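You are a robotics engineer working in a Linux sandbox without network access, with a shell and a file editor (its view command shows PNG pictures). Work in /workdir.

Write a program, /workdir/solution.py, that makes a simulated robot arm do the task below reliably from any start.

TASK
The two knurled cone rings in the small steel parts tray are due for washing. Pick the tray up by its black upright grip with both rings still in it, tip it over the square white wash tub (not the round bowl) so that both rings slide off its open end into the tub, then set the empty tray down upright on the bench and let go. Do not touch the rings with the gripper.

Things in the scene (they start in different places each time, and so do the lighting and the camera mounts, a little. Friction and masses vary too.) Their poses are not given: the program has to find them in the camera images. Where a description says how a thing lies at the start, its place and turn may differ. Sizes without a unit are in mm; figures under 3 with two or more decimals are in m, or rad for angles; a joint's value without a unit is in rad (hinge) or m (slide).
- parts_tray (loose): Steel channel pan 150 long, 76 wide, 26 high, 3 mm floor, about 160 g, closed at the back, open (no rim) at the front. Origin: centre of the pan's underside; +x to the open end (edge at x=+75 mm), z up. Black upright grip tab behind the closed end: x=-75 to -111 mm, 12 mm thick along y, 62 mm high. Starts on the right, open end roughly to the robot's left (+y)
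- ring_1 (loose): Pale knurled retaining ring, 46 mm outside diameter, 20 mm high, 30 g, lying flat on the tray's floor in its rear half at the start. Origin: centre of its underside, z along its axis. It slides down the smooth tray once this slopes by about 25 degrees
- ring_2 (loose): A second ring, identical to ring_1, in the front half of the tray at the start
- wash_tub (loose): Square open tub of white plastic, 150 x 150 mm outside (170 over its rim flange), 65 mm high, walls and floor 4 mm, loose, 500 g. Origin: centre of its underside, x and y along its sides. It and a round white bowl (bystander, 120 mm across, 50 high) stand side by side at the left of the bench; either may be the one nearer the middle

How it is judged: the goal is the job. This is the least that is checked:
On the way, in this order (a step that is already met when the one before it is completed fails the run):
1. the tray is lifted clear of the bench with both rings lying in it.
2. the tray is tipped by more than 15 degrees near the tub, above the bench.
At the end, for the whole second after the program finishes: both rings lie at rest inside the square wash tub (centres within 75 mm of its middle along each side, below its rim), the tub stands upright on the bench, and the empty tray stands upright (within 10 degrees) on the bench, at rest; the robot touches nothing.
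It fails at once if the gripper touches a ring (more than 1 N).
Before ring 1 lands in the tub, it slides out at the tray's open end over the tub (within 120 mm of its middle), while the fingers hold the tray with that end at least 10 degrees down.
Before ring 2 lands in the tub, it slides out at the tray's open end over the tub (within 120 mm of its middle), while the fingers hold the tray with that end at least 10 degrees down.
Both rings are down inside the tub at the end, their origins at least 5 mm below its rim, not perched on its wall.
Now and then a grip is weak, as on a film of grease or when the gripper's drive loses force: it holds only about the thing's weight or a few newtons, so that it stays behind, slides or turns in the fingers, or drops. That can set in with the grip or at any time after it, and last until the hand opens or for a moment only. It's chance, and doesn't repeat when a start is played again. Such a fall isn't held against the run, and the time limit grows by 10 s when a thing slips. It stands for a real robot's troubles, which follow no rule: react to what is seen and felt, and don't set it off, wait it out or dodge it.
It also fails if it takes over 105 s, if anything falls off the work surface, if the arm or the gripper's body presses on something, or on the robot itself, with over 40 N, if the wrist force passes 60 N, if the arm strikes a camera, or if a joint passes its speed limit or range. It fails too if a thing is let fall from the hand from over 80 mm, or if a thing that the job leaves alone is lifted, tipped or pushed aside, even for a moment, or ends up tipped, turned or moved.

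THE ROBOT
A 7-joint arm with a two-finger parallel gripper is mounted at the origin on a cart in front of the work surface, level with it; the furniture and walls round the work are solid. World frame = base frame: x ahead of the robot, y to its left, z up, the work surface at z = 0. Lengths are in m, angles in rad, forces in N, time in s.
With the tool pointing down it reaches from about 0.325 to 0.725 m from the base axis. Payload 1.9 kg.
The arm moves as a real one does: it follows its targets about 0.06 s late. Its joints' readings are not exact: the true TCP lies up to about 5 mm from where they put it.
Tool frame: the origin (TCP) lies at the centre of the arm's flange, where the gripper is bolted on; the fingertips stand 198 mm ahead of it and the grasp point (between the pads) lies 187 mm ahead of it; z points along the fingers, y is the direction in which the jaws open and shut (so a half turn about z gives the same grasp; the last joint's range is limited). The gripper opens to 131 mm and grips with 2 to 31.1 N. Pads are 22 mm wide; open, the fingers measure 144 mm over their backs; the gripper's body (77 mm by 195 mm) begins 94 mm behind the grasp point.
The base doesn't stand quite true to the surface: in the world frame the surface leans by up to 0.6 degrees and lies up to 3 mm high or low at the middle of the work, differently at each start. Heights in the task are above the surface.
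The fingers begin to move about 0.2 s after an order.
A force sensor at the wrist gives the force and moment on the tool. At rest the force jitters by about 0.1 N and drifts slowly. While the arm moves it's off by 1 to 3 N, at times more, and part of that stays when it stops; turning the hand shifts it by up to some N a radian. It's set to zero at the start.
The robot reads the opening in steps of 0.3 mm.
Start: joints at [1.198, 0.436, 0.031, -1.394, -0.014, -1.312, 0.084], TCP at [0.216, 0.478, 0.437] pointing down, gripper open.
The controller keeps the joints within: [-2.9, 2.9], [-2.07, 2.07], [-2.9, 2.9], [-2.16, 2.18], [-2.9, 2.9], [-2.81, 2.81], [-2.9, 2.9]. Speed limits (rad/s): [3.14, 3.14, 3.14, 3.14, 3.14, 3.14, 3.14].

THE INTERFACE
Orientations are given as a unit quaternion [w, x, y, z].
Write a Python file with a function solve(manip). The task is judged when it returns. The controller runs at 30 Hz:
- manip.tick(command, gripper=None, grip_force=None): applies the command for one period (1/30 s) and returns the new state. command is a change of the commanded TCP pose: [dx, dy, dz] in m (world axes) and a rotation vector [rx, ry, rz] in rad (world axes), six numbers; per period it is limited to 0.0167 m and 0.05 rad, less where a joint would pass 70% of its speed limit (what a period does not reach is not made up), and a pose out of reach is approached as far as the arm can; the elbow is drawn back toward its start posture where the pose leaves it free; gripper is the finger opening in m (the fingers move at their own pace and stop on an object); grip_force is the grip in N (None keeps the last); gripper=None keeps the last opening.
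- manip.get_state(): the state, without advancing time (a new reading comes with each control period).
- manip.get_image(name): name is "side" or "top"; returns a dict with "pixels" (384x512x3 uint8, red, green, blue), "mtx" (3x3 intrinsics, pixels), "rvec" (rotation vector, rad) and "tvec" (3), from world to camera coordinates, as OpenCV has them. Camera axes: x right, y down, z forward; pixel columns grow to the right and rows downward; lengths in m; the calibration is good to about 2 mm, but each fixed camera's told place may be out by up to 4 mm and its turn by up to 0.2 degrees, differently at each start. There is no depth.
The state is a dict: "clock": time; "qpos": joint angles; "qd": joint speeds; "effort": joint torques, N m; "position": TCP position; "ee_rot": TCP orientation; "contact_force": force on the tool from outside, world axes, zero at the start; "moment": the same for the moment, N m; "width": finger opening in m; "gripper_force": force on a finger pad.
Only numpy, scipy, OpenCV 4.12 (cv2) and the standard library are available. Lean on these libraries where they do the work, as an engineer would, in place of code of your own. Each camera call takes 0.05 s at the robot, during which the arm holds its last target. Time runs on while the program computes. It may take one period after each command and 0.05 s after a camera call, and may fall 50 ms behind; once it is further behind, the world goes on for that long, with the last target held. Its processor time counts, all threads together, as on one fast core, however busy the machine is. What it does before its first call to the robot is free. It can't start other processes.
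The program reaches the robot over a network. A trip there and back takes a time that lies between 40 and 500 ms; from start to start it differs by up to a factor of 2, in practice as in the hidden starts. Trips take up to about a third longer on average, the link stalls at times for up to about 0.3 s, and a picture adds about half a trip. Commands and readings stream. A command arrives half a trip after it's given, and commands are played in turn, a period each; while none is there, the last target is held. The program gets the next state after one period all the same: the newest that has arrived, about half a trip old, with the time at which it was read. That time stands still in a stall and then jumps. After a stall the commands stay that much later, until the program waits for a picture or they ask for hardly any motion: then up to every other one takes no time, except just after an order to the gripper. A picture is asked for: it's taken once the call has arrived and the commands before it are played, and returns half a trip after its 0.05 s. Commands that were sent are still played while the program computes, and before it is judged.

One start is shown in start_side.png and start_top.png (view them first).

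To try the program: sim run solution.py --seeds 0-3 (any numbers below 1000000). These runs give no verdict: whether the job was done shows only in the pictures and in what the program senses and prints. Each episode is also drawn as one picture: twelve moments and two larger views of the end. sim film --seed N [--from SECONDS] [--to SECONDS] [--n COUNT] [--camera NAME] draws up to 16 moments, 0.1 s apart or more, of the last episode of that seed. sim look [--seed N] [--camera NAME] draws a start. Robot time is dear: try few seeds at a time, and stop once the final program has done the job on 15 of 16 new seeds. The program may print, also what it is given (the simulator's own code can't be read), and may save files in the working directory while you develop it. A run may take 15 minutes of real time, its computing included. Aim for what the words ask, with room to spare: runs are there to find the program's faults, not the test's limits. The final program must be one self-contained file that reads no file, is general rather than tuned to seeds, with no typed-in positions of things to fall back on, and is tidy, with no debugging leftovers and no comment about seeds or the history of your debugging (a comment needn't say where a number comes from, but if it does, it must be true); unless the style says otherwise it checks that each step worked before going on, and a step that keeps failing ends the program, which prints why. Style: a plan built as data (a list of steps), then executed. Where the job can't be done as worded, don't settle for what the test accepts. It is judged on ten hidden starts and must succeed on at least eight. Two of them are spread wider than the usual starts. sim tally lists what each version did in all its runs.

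View /workdir/start_side.png

View /workdir/start_top.png

```bash
cd /workdir; ls -la; sim --help; sim run --help; sim look --help; sim film --help; nproc; python3 -c "import cv2,scipy,numpy;print(cv2.__version__,scipy.__version__,numpy.__version__)"
```

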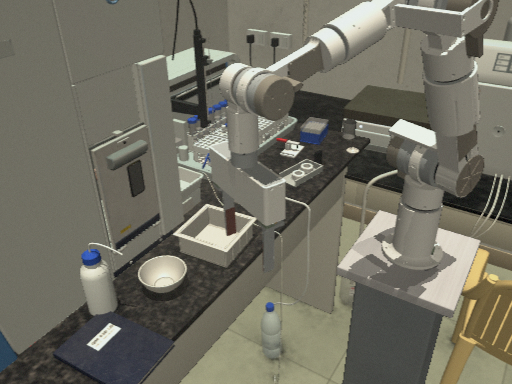

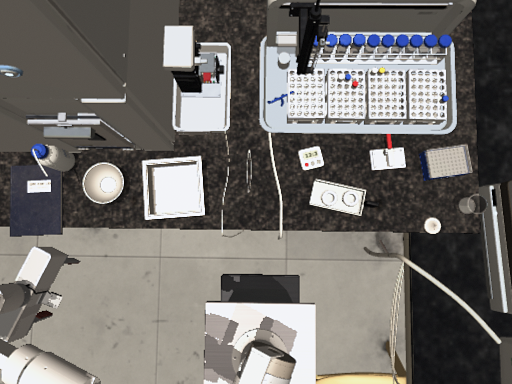

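```text
total 624
drwxr-xr-x  3 agent agent   4096 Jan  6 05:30 .
drwxr-xr-x 23 root  root    4096 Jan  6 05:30 ..
drwxr-xr-x  2 agent agent   4096 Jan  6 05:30 pics
-rw-r--r--  1 agent agent 328441 Jan  1  1970 start_side.png
-rw-r--r--  1 agent agent 291607 Jan  1  1970 start_top.png
usage: sim [-h] {run,look,film,tally} ...

positional arguments:
  {run,look,film,tally}

options:
  -h, --help            show this help message and exit
usage: sim run [-h] [--seeds SEEDS] [--film] program

positional arguments:
  program

options:
  -h, --help     show this help message and exit
  --seeds SEEDS
  --film
usage: sim look [-h] [--seed SEED] [--camera CAMERA]

options:
  -h, --help       show this help message and exit
  --seed SEED
  --camera CAMERA
usage: sim film [-h] [--seed SEED] [--from START] [--to STOP] [--n N]
                [--camera CAMERA]

options:
  -h, --help       show this help message and exit
  --seed SEED
  --from START
  --to STOP
  --n N
  --camera CAMERA
4
4.12.0 1.16.1 2.3.5
```

```bash
cd /workdir; sim look --seed 1; sim look --seed 2 --camera top; ls -la pics; sim tally
cat > grab.py <<'E'
import numpy as np, pickle, time, os
def solve(m):
    s=m.get_state(); print(s)
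    d={n:m.get_image(n) for n in ('top','side')}
    d['s']=s
    print(m.get_state()['clock'])
    for n in ('top','side'): print({k:v for k,v in d[n].items() if k!='pixels'})
    os.makedirs('data',exist_ok=True)
    pickle.dump(d,open('data/start_%02d.pkl'%len(os.listdir('data')),'wb'))
E
sim run grab.py --seeds 0-1
```

```text
picture: /workdir/pics/look_1.png
picture: /workdir/pics/look_2.png
total 620
drwxr-xr-x 2 agent agent   4096 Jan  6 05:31 .
drwxr-xr-x 3 agent agent   4096 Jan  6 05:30 ..
-rw-r--r-- 1 agent agent 328131 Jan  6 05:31 look_1.png
-rw-r--r-- 1 agent agent 293048 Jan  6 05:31 look_2.png
no runs yet
seed 0: ran (2.17 s)
  peaks (forces smoothed over 0.04 s; joint_speed as a share of its limit): {'wrist_N': 0.05, 'joint_speed': 0.0}
  printed:
    {'clock': 0.0, 'qpos': array([ 1.19773491,  0.43571848,  0.03279864, -1.39378268, -0.01181196,
           -1.31249913,  0.0837043 ]), 'qd': array([-1.54092696e-03, -2.90198577e-04, -1.65424593e-03,  1.14346266e-03,
           -2.60491786e-04,  2.49918992e-04, -3.53193743e-05]), 'effort': array([-4.02932408e-02, -2.61711050e+01, -1.70031236e+00,  9.70870323e+00,
           -6.56524478e-01,  1.11797341e-02,  1.18693434e-02]), 'position': array([0.21563704, 0.47870738, 0.43651654]), 'ee_rot': array([-9.04477516e-04,  8.40064455e-01,  5.42485241e-01, -8.09722180e-04]), 'contact_force': array([0., 0., 0.]), 'moment': array([-0.00204461, -0.00132253, -0.00307542]), 'gripper_force': 0.0, 'width': 0.13116399999999998}
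    0.7167
    {'mtx': array([[454.84532178,   0.        , 251.2166918 ],
           [  0.        , 454.84532178, 188.23245165],
           [  0.        ,   0.        ,   1.        ]]), 'rvec': array([ 2.16024754, -2.15192868,  0.12898112]), 'tvec': array([0.02647052, 0.50430504, 1.2925486 ])}
    {'mtx': array([[470.64313955,   0.        , 252.90644675],
           [  0.        , 470.64313955, 188.5822057 ],
           [  0.        ,   0.        ,   1.        ]]), 'rvec': array([ 0.6911754 , -2.41089896,  1.35507084]), 'tvec': array([0.40824461, 0.16345655, 1.28149953])}
seed 1: ran (1.95 s)
  peaks (forces smoothed over 0.04 s; joint_speed as a share of its limit): {'wrist_N': 0.18, 'joint_speed': 0.0}
  printed:
    {'clock': 0.0, 'qpos': array([ 1.19783372,  0.44486535,  0.03288094, -1.39998229, -0.01183814,
           -1.31244274,  0.0836976 ]), 'qd': array([-9.28284953e-04, -9.75461966e-03, -2.36915887e-03,  5.75694091e-03,
           -2.29835818e-03,  1.10149182e-03,  8.56872588e-05]), 'effort': array([-2.19324854e-01, -2.43655014e+01, -1.73151500e+00,  8.79146556e+00,
           -6.25058057e-01, -1.15481484e-03,  1.16077087e-02]), 'position': array([0.21555837, 0.47869526, 0.42961422]), 'ee_rot': array([ 0.00363365,  0.83997001,  0.54257601, -0.00696024]), 'contact_force': array([0., 0., 0.]), 'moment': array([ 0.00303485, -0.00694361,  0.00205434]), 'gripper_force': 0.0, 'width': 0.13116399999999998}
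    0.5667
    {'mtx': array([[454.84532178,   0.        , 251.2166918 ],
           [  0.        , 454.84532178, 188.23245165],
           [  0.        ,   0.        ,   1.        ]]), 'rvec': array([ 2.15804533, -2.19932055,  0.10680695]), 'tvec': array([0.01775824, 0.47379812, 1.30288216])}
    {'mtx': array([[470.64313955,   0.        , 252.90644675],
           [  0.        , 470.64313955, 188.5822057 ],
           [  0.        ,   0.        ,   1.        ]]), 'rvec': array([ 0.6936542 , -2.44238307,  1.35192009]), 'tvec': array([0.40548823, 0.16164508, 1.299435  ])}
2 run
```

```bash
cd /workdir; mkdir -p looks; for s in $(seq 0 23); do for c in top side; do p=$(sim look --seed $s --camera $c | awk '{print $2}'); cp $p looks/${c}_$s.png; done; done; ls pics | head -3
cat > mont.py <<'E'
import cv2,numpy as np
ims=[cv2.imread(f'looks/top_{s}.png')[90:270] for s in range(24)]
cv2.imwrite('m.png',np.vstack([np.hstack(ims[i*3:i*3+3]) for i in range(8)]))
import pickle
d=pickle.load(open('data/start_00.pkl','rb'))
for n in ('top','side'):
    R=cv2.Rodrigues(d[n]['rvec'])[0]; print(-R.T@d[n]['tvec'], R[2])
    cv2.imwrite(n+'.png',cv2.resize(d[n]['pixels'][...,::-1],None,fx=3,fy=3,interpolation=cv2.INTER_CUBIC))
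E
python3 mont.py
```

View /workdir/m.png

View /workdir/top.png

View /workdir/side.png

```text
look_1.png
look_10.png
look_11.png
[0.35466992 0.01999775 1.34019076] [ 0.0901484  -0.00847118 -0.99589232]
[-0.18839242  1.07697486  0.82687037] [ 0.44520064 -0.72100211 -0.53099185]
```

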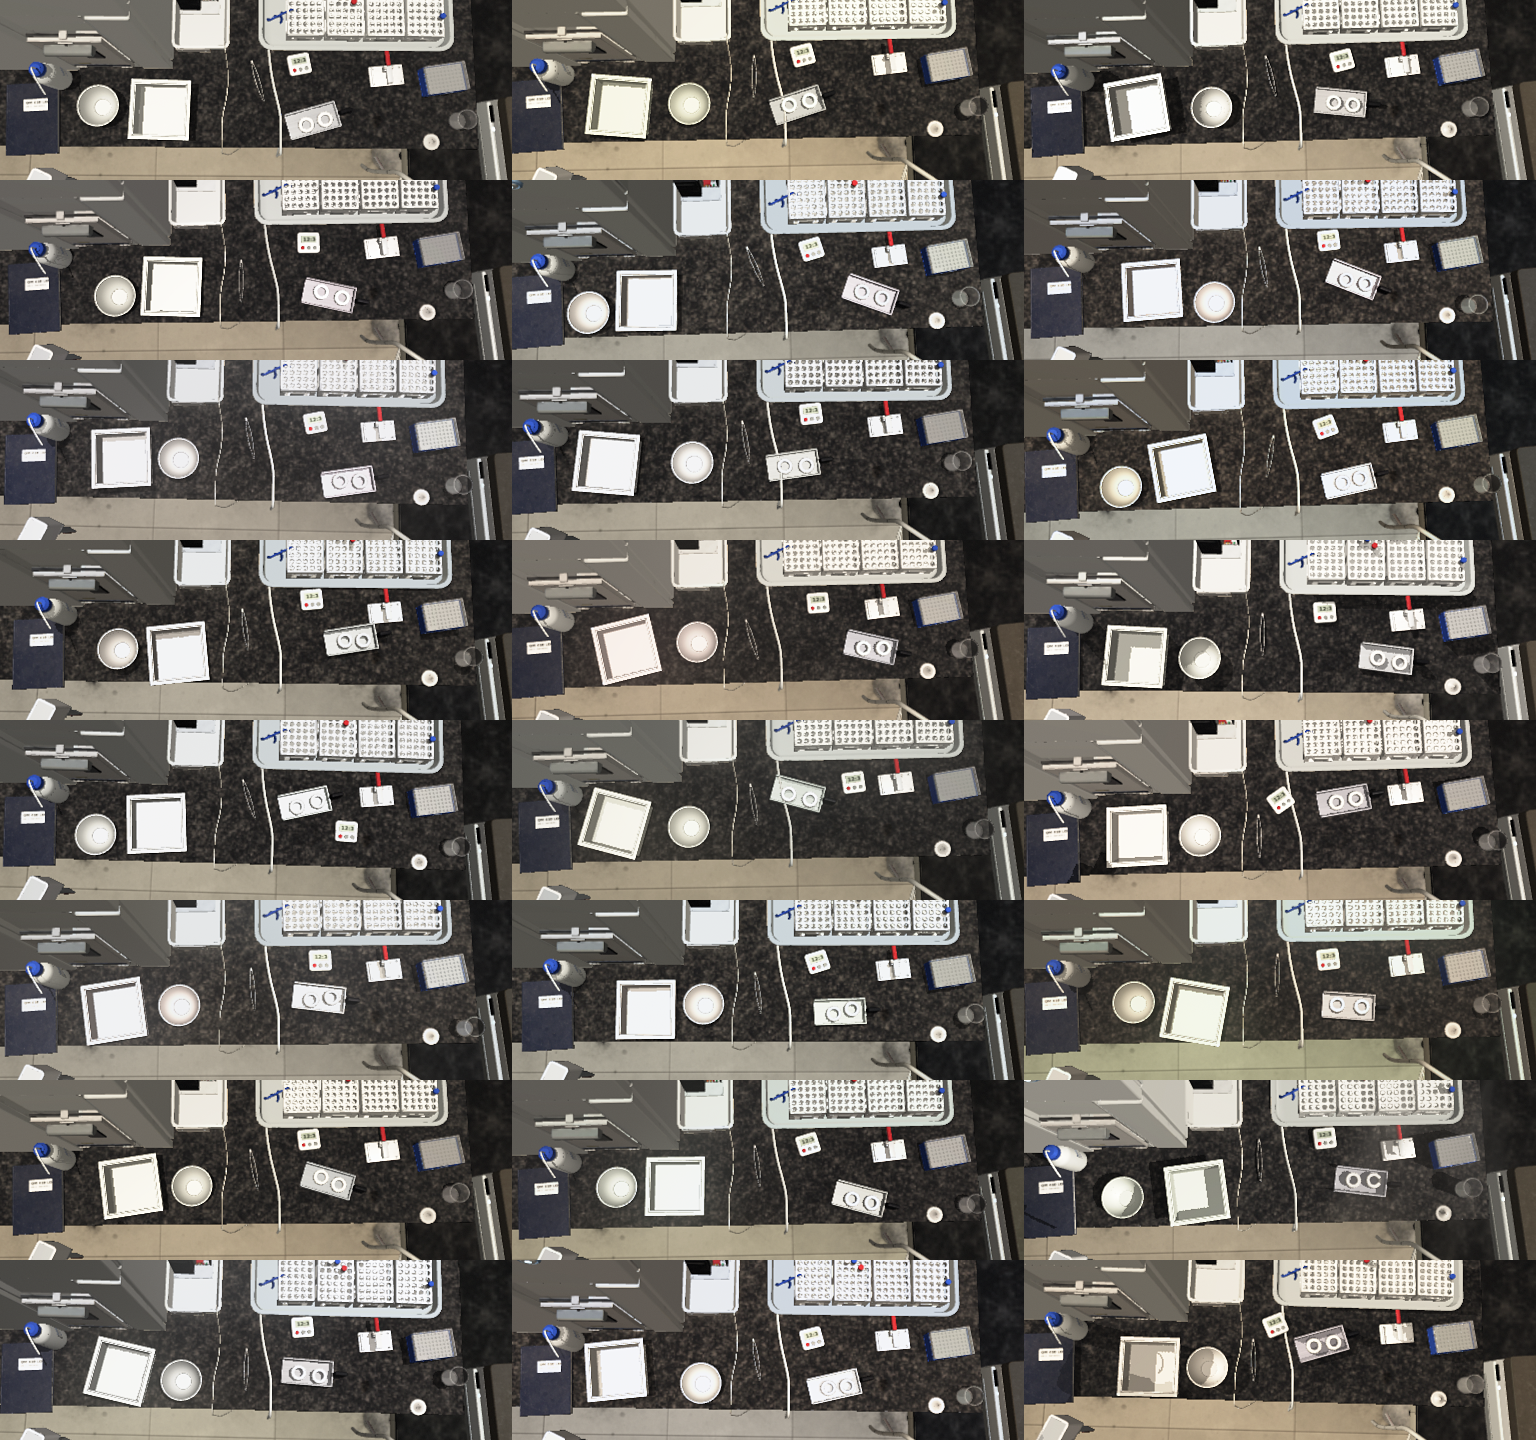

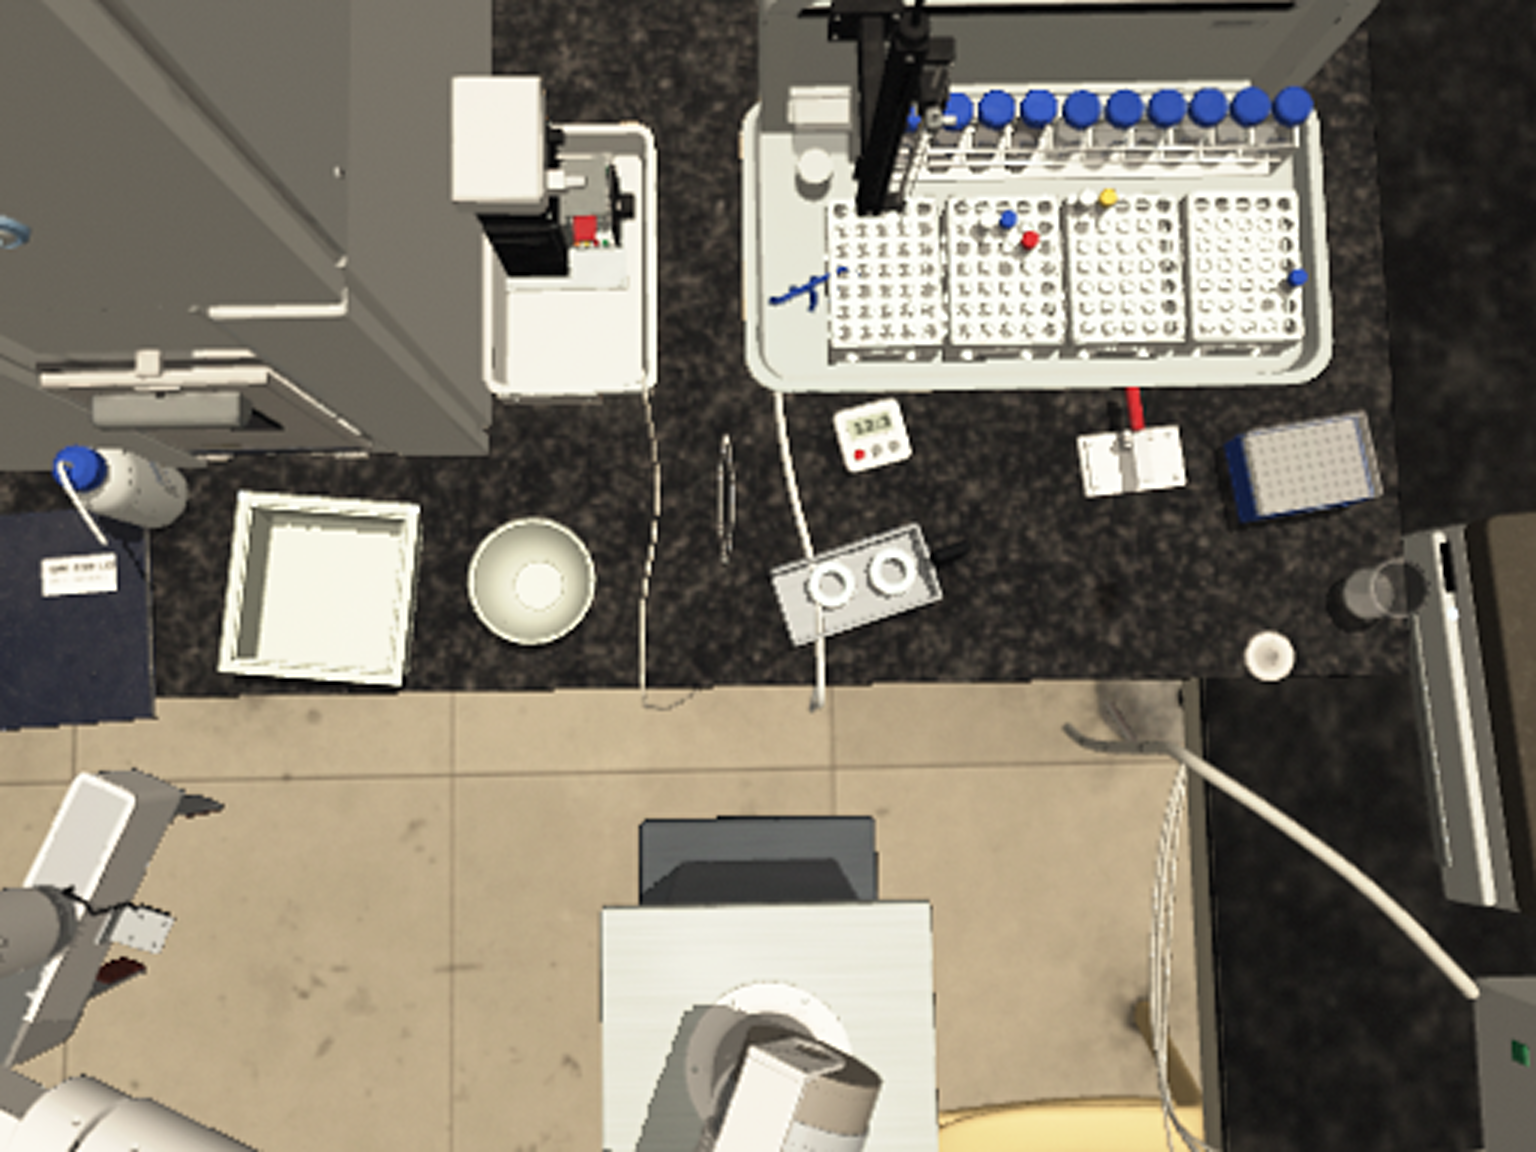

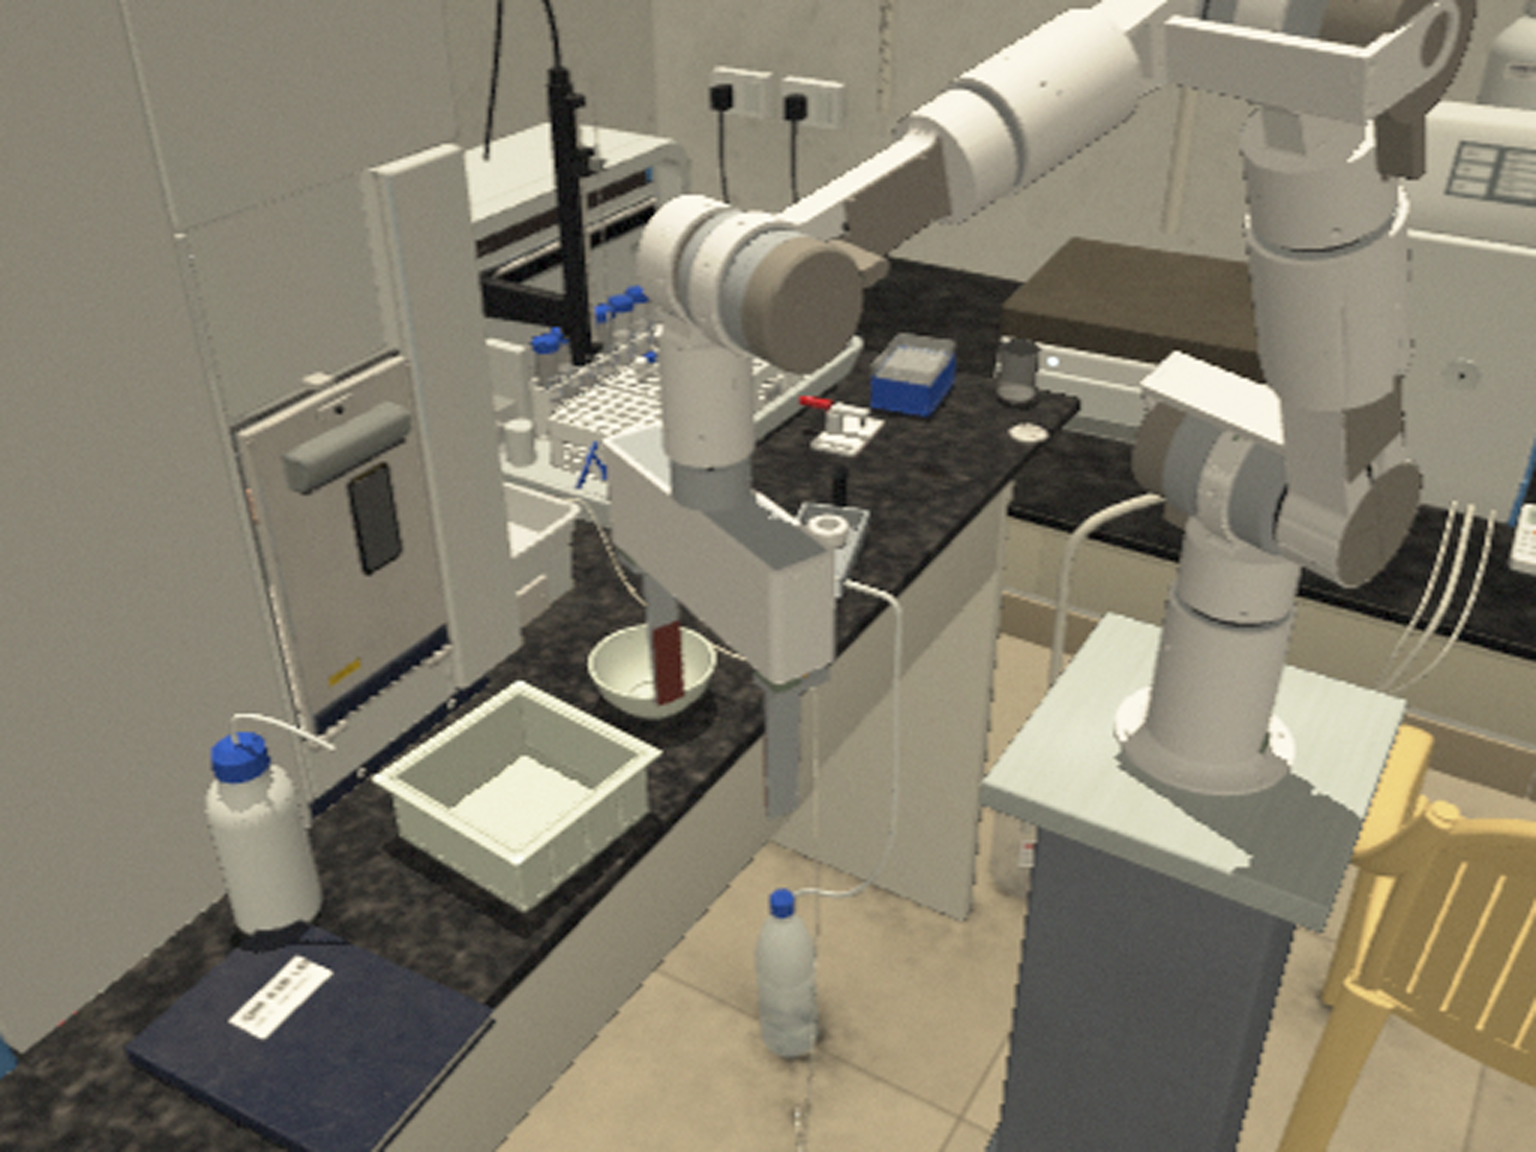

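```bash
cd /workdir; ls data; cat > z.py <<'E'
import cv2,numpy as np,pickle
d=pickle.load(open('data/start_00.pkl','rb'))
def bp(c,u,v,z):
    R=cv2.Rodrigues(c['rvec'])[0]; o=-R.T@c['tvec']; r=R.T@np.linalg.solve(c['mtx'],[u,v,1]); return o+r*(z-o[2])/r[2]
for n,u,v,z in [('edge',500,690,0),('edge',1100,680,0),('machine',490,455,0),('machine',200,465,0),('bottle',150,490,0),('sampler',1000,388,.03),('tub',320,590,.065),('bowl',530,580,.05),('tray',860,585,.01),('clamp',1130,460,0),('cap',1270,655,0),('timer',870,435,0.01),('basin',570,395,.08)]:
    print(n,bp(d['top'],u/3,v/3,z).round(3))
cs={1:(285,194),2:(318,192),8:(325,210),9:(351,190),13:(286,163),14:(320,170),20:(336,191),23:(298,173)}
ims=[cv2.resize(cv2.imread(f'looks/top_{s}.png')[v-32:v+32,u-48:u+48],None,fx=5,fy=5,interpolation=cv2.INTER_NEAREST) for s,(u,v) in cs.items()]
ims+=[ims[0]*0]
cv2.imwrite('m.png',np.vstack([np.hstack(ims[i*3:i*3+3]) for i in range(3)]))
ims=[cv2.resize(cv2.imread(f'looks/side_{s}.png')[120:216,240:368],None,fx=4,fy=4,interpolation=cv2.INTER_CUBIC) for s in (2,3,4,6,8,10,11,19,20)]
cv2.imwrite('m2.png',np.vstack([np.hstack(ims[i*3:i*3+3]) for i in range(3)]))
E
python3 z.py
```

View /workdir/m.png

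View /workdir/m2.png

```text
start_00.pkl
start_01.pkl
edge [0.358 0.259 0.   ]
edge [ 0.356 -0.329  0.   ]
machine [0.59  0.268 0.   ]
machine [0.585 0.555 0.   ]
bottle [0.561 0.604 0.   ]
sampler [ 0.642 -0.235  0.03 ]
tub [0.454 0.415 0.065]
bowl [0.461 0.221 0.05 ]
tray [ 0.453 -0.095  0.01 ]
clamp [ 0.574 -0.368  0.   ]
cap [ 0.377 -0.497  0.   ]
timer [ 0.602 -0.109  0.01 ]
basin [0.632 0.178 0.08 ]
```

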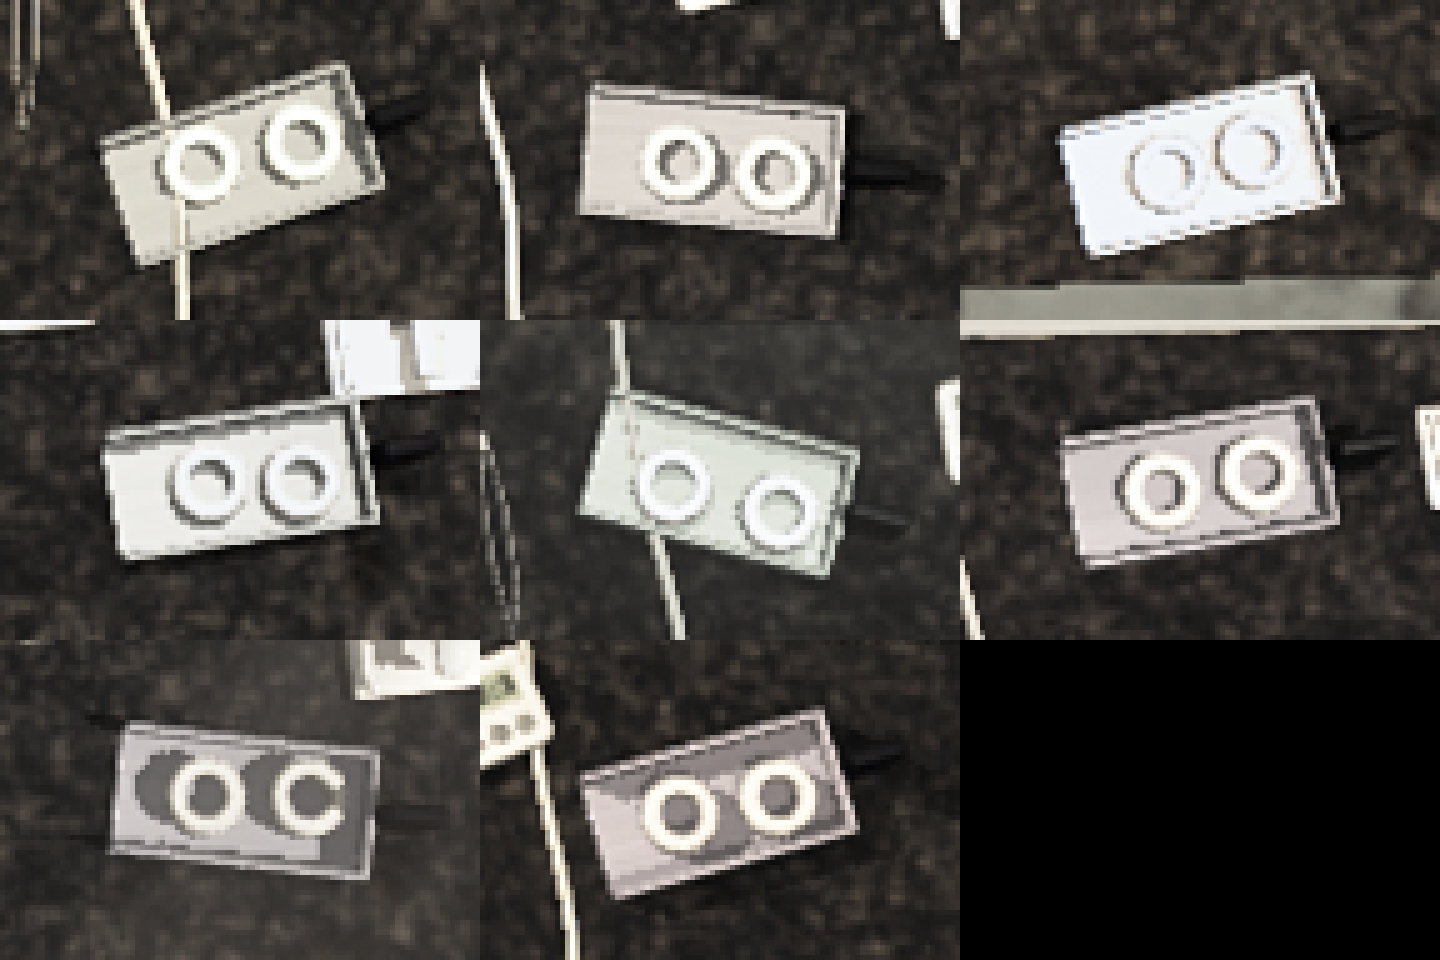

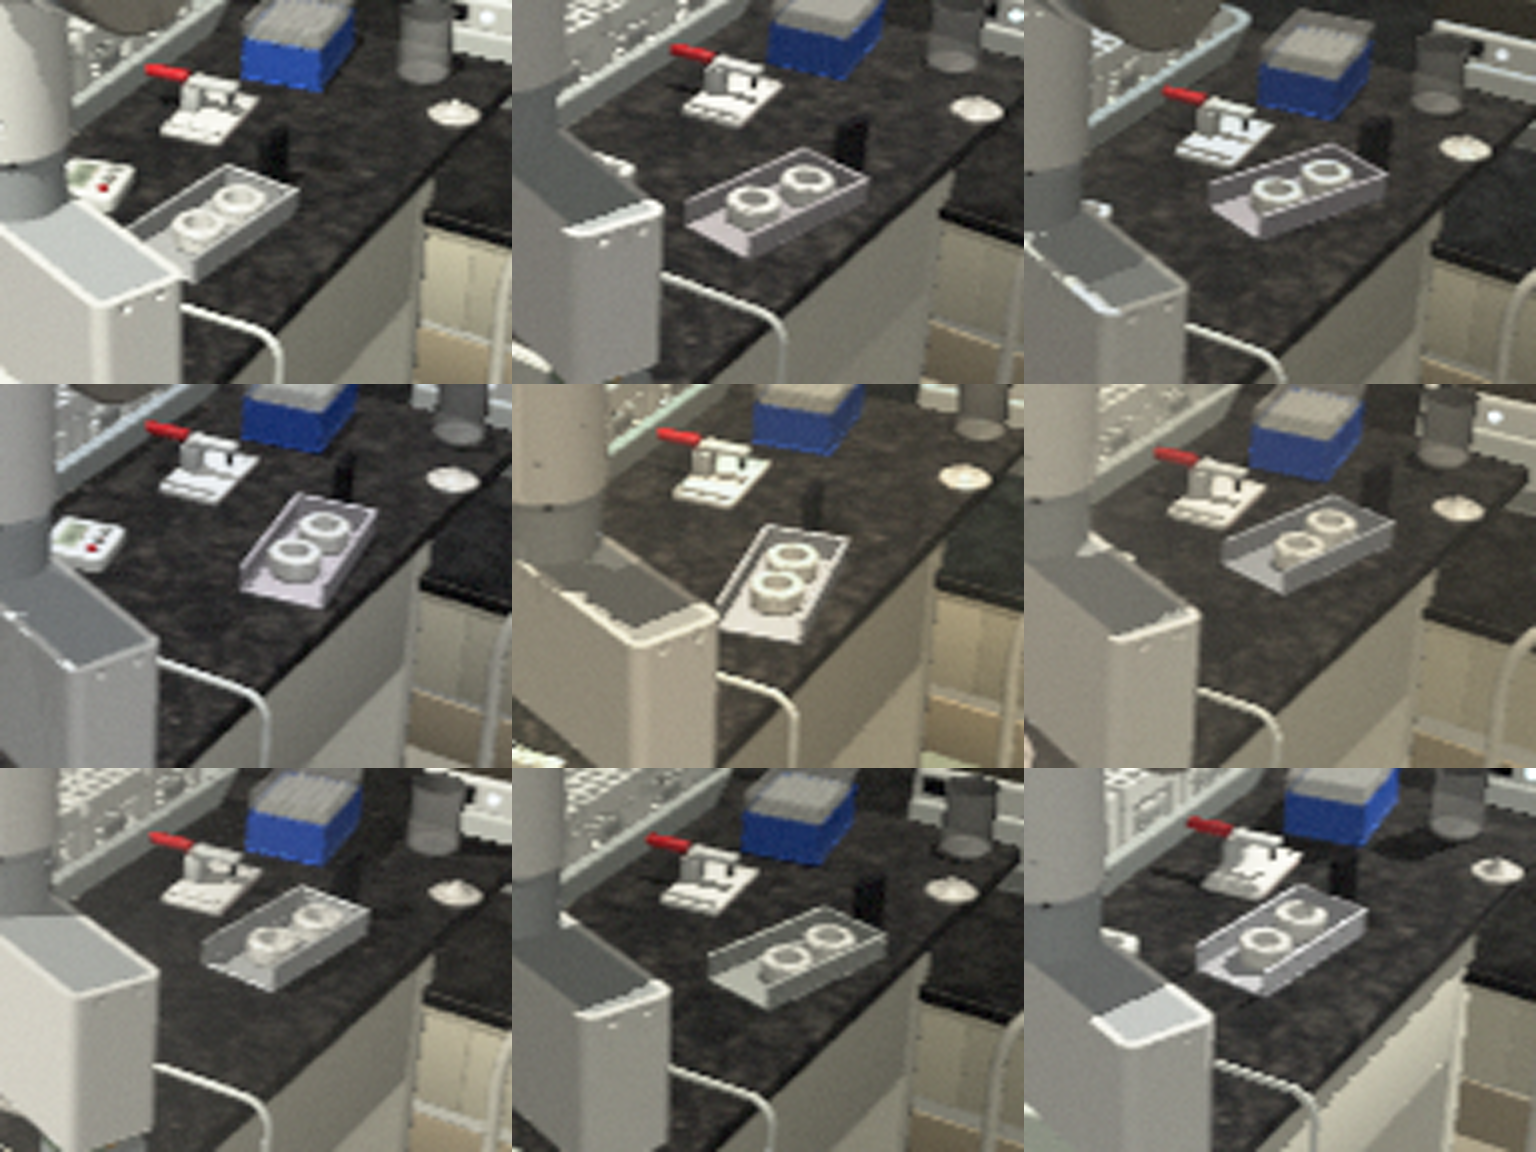

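```bash
cd /workdir; cat > vis.py <<'E'
import cv2
import numpy as np
from scipy.ndimage import map_coordinates
from scipy.optimize import least_squares
from scipy.spatial.transform import Rotation as Rot

TRAY_L, TRAY_W, TRAY_H = 0.150, 0.076, 0.026
TUB_RIM, TUB_H = 0.170, 0.065
WORK_AREA = ((0.25, 0.75), (-0.65, 0.65))

def pose(p=(0, 0, 0), yaw=0.0, pitch=0.0, roll=0.0):
    T = np.eye(4)
    T[:3, :3] = Rot.from_euler("ZYX", [yaw, pitch, roll]).as_matrix()
    T[:3, 3] = p
    return T

def apply(T, pts):
    return np.asarray(pts) @ T[:3, :3].T + T[:3, 3]

class View:
    def __init__(self, shot):
        self.K = np.asarray(shot["mtx"], float)
        self.R = cv2.Rodrigues(np.asarray(shot["rvec"], float))[0]
        self.t = np.asarray(shot["tvec"], float).ravel()
        self.eye = -self.R.T @ self.t
        self.grey = cv2.cvtColor(shot["pixels"], cv2.COLOR_RGB2GRAY).astype(np.float32)

    def project(self, pts):
        q = (np.asarray(pts) @ self.R.T + self.t) @ self.K.T
        return q[..., :2] / q[..., 2:]

    def sample(self, uv):
        return map_coordinates(self.grey, [uv[..., 1], uv[..., 0]], order=1, mode="nearest")

    def rectify(self, T, half, cell):
        """The plane z = 0 of frame T, as an array indexed [x, y] with T's origin in the middle."""
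        n = np.round(np.asarray(half) / cell).astype(int)
        corner = apply(T, [-n[0] * cell, -n[1] * cell, 0])
        H = self.K @ np.column_stack([self.R @ T[:3, 1] * cell, self.R @ T[:3, 0] * cell, self.R @ corner + self.t])
        return cv2.warpPerspective(self.grey, H, (2 * n[1] + 1, 2 * n[0] + 1),
                                   flags=cv2.INTER_LINEAR | cv2.WARP_INVERSE_MAP, borderMode=cv2.BORDER_REPLICATE), n

def find_rectangle(view, size, z, yaws, centre, reach):
    cell = 0.003
    a, b = (int(round(s / 2 / cell)) for s in size)
    best = (-np.inf, None)
    for yaw in yaws:
        T = pose([*centre, z], yaw)
        img, n = view.rectify(T, np.abs(T[:2, :2]).T @ reach, cell)
        img = np.log(img + 10)
        sides = []
        for axis, off, length in ((0, a, b), (1, b, a)):
            lo = cv2.dilate(img, np.ones((3, 1) if axis == 0 else (1, 3), np.uint8))
            for sign in (1, -1):
                step = np.clip(np.roll(lo, 2 * sign, axis) - np.roll(lo, -3 * sign, axis), 0, 0.6) / 0.6
                k = 2 * length - 1
                step = cv2.blur(step, (k, 1) if axis == 0 else (1, k))
                sides.append(np.roll(step, -sign * off, axis))
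        score = (np.min(sides, 0) + np.mean(sides, 0)) / 2
        score[:a], score[-a:], score[:, :b], score[:, -b:] = 0, 0, 0, 0
        score = cv2.blur(score, (3, 3))
        i = np.unravel_index(score.argmax(), score.shape)
        if score[i] > best[0]:
            best = (score[i], pose([*apply(T, [*((i - n) * cell), 0])[:2], 0], yaw))
    return best

def box(length, width, heights):
    return np.array([[x * length / 2, y * width / 2, z] for z in heights for x, y in ((1, 1), (-1, 1), (-1, -1), (1, -1))])

TRAY_SHAPE = box(TRAY_L, TRAY_W, (0, TRAY_H))
TUB_SHAPE = np.vstack([box(0.150, 0.150, (0,)), box(TUB_RIM, TUB_RIM, (TUB_H - 0.002,))])

def outline(view, T, shape):
    """Points on the model's outline (model frame) and the outward normals there (picture)."""
    uv = view.project(apply(T, shape))
    hull = cv2.convexHull(uv.astype(np.float32), returnPoints=False).ravel()
    pts, normals = [], []
    for i, j in zip(hull, np.roll(hull, -1)):
        d = uv[j] - uv[i]
        length = np.linalg.norm(d)
        if length < 5 or (shape is TRAY_SHAPE and {i, j} == {4, 7}):
            continue
        nrm = np.array([d[1], -d[0]]) / length
        nrm *= np.sign(nrm @ (uv[i] - uv.mean(0)))
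        for s in np.arange(1.5, length - 1.5, 1.0) / length:
            pts.append(shape[i] + s * (shape[j] - shape[i]))
            normals.append(nrm)
    return np.array(pts), np.array(normals)

def fit_outline(view, T, shape):
    for reach in (4.0, 2.5, 2.0):
        pts, nrm = outline(view, T, shape)
        uv = view.project(apply(T, pts))
        s = np.arange(-reach - 0.75, reach + 0.76, 0.25)
        prof = view.sample(uv[:, None] + s[:, None] * nrm[:, None])
        drop = prof[:, :-6] - prof[:, 6:]
        drop = drop * (prof[:, 6:] < 1.6 * np.median(prof[:, -1]) + 15)
        k = drop.argmax(1)
        ok = drop.max(1) > 15
        if ok.sum() < 20:
            return T, 0.0
        w = np.clip(drop - 0.5 * drop.max(1, keepdims=True), 0, None) * (np.abs(np.arange(drop.shape[1]) - k[:, None]) <= 4) + 1e-9
        edge = uv + ((w @ s[3:-3]) / w.sum(1))[:, None] * nrm
        def residual(x):
            moved = T @ pose([x[0], x[1], 0], x[2])
            return ((view.project(apply(moved, pts)) - edge) * nrm).sum(1)[ok] + x[3]
        fit = least_squares(residual, np.zeros(4), loss="cauchy", f_scale=0.5, x_scale=[0.003, 0.003, 0.04, 1], max_nfev=10)
        T = T @ pose([*fit.x[:2], 0], fit.x[2])
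    return T, np.sum(np.abs(fit.fun) < 1.0) / len(pts), fit.x[3]

def find_tray(view):
    s, T = find_rectangle(view, (TRAY_L, TRAY_W), TRAY_H / 2, np.radians(np.arange(30, 151, 5)), (0.5, -0.1), (0.2, 0.5))
    return (s, *fit_outline(view, T, TRAY_SHAPE))
def find_tub(view):
    s, T = find_rectangle(view, (TUB_RIM, TUB_RIM), TUB_H, np.radians(np.arange(45, 135, 5)), (0.5, 0.3), (0.2, 0.35))
    return (s, *fit_outline(view, T, TUB_SHAPE))
E
cat > tv.py <<'E'
from vis import *
import pickle,time
cv2.setNumThreads(1)
d=pickle.load(open('data/start_00.pkl','rb'))
out=[]
for s in range(24):
    sh=dict(d['top']); im=cv2.imread(f'looks/top_{s}.png'); sh['pixels']=im[...,::-1].copy()
    v=View(sh); t=time.time(); r=[find_tray(v),find_tub(v)]; t=time.time()-t
    print(s,'%.2f'%t,[(round(float(a),2),T[:2,3].round(3).tolist(),round(np.degrees(np.arctan2(T[1,0],T[0,0]))),round(float(q),2),round(float(b),2)) for a,T,q,b in r])
    for (a,T,q,b),shape in zip(r,(TRAY_SHAPE,TUB_SHAPE)):
        p,_=outline(v,T,shape)
        for u in v.project(apply(T,p))[::2]: im[int(round(u[1])),int(round(u[0]))]=(0,0,255)
    out.append(im[110:250])
cv2.imwrite('m.png',np.vstack([np.hstack(out[i*3:i*3+3]) for i in range(8)]))
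E
python3 tv.py
```

View /workdir/m.png

```text
0 0.21 [(0.89, [0.408, -0.168], 105, 1.0, 0.42), (0.92, [0.445, 0.268], 87, 1.0, 0.15)]
1 0.21 [(0.92, [0.455, -0.089], 107, 0.95, 0.38), (0.92, [0.458, 0.418], 85, 0.92, 0.3)]
2 0.20 [(0.98, [0.461, -0.18], 83, 1.0, -0.1), (0.99, [0.454, 0.402], 99, 0.98, -0.59)]
3 0.20 [(0.97, [0.422, -0.216], 77, 1.0, 0.03), (0.97, [0.453, 0.235], 87, 1.0, -0.3)]
4 0.20 [(0.91, [0.424, -0.302], 69, 1.0, 0.04), (0.99, [0.415, 0.34], 89, 1.0, 0.09)]
5 0.21 [(0.98, [0.469, -0.218], 68, 1.0, -0.38), (0.99, [0.445, 0.358], 94, 1.0, -0.71)]
6 0.21 [(0.93, [0.402, -0.271], 97, 1.0, 0.13), (0.99, [0.48, 0.378], 92, 1.0, -0.74)]
7 0.21 [(0.94, [0.455, -0.077], 97, 0.94, 0.37), (0.84, [0.468, 0.454], 84, 0.81, 0.51)]
8 0.20 [(0.97, [0.405, -0.203], 102, 1.0, 0.23), (1.0, [0.449, 0.274], 100, 1.0, -0.18)]
9 0.21 [(0.9, [0.467, -0.282], 98, 0.97, 0.09), (0.74, [0.434, 0.218], 95, 0.84, -0.6)]
10 0.22 [(0.98, [0.444, -0.304], 76, 1.0, -0.35), (0.94, [0.448, 0.397], 103, 1.0, -0.62)]
11 0.22 [(0.75, [0.411, -0.313], 82, 1.0, 0.34), (0.89, [0.428, 0.405], 86, 0.89, 0.16)]
12 0.22 [(0.99, [0.518, -0.147], 101, 1.0, -0.17), (0.99, [0.463, 0.278], 91, 1.0, -0.51)]
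13 0.21 [(0.95, [0.548, -0.094], 74, 0.95, -0.12), (0.98, [0.465, 0.428], 74, 0.94, -0.05)]
14 0.22 [(0.93, [0.525, -0.192], 99, 1.0, 0.15), (0.96, [0.429, 0.4], 92, 0.97, 0.03)]
15 0.21 [(0.88, [0.475, -0.188], 82, 1.0, 0.2), (0.92, [0.443, 0.399], 98, 0.99, -0.26)]
16 0.22 [(0.98, [0.433, -0.213], 91, 1.0, 0.02), (0.85, [0.447, 0.342], 89, 1.0, -0.71)]
17 0.22 [(0.9, [0.449, -0.204], 85, 1.0, 0.27), (0.74, [0.438, 0.237], 79, 0.86, 0.28)]
18 0.22 [(0.99, [0.464, -0.214], 72, 1.0, -0.23), (0.98, [0.456, 0.351], 97, 1.0, -0.8)]
19 0.22 [(0.96, [0.412, -0.27], 74, 1.0, -0.15), (0.99, [0.454, 0.259], 89, 1.0, -0.62)]
20 0.21 [(0.91, [0.462, -0.241], 82, 1.0, -0.15), (0.83, [0.435, 0.231], 97, 0.93, -0.05)]
21 0.22 [(0.99, [0.432, -0.153], 84, 1.0, -0.12), (0.92, [0.443, 0.382], 76, 0.95, -0.72)]
22 0.21 [(0.99, [0.39, -0.195], 102, 1.0, 0.11), (0.99, [0.447, 0.427], 95, 0.94, -0.58)]
23 0.21 [(0.99, [0.516, -0.126], 105, 1.0, -0.13), (0.67, [0.455, 0.368], 87, 0.97, -0.43)]
```

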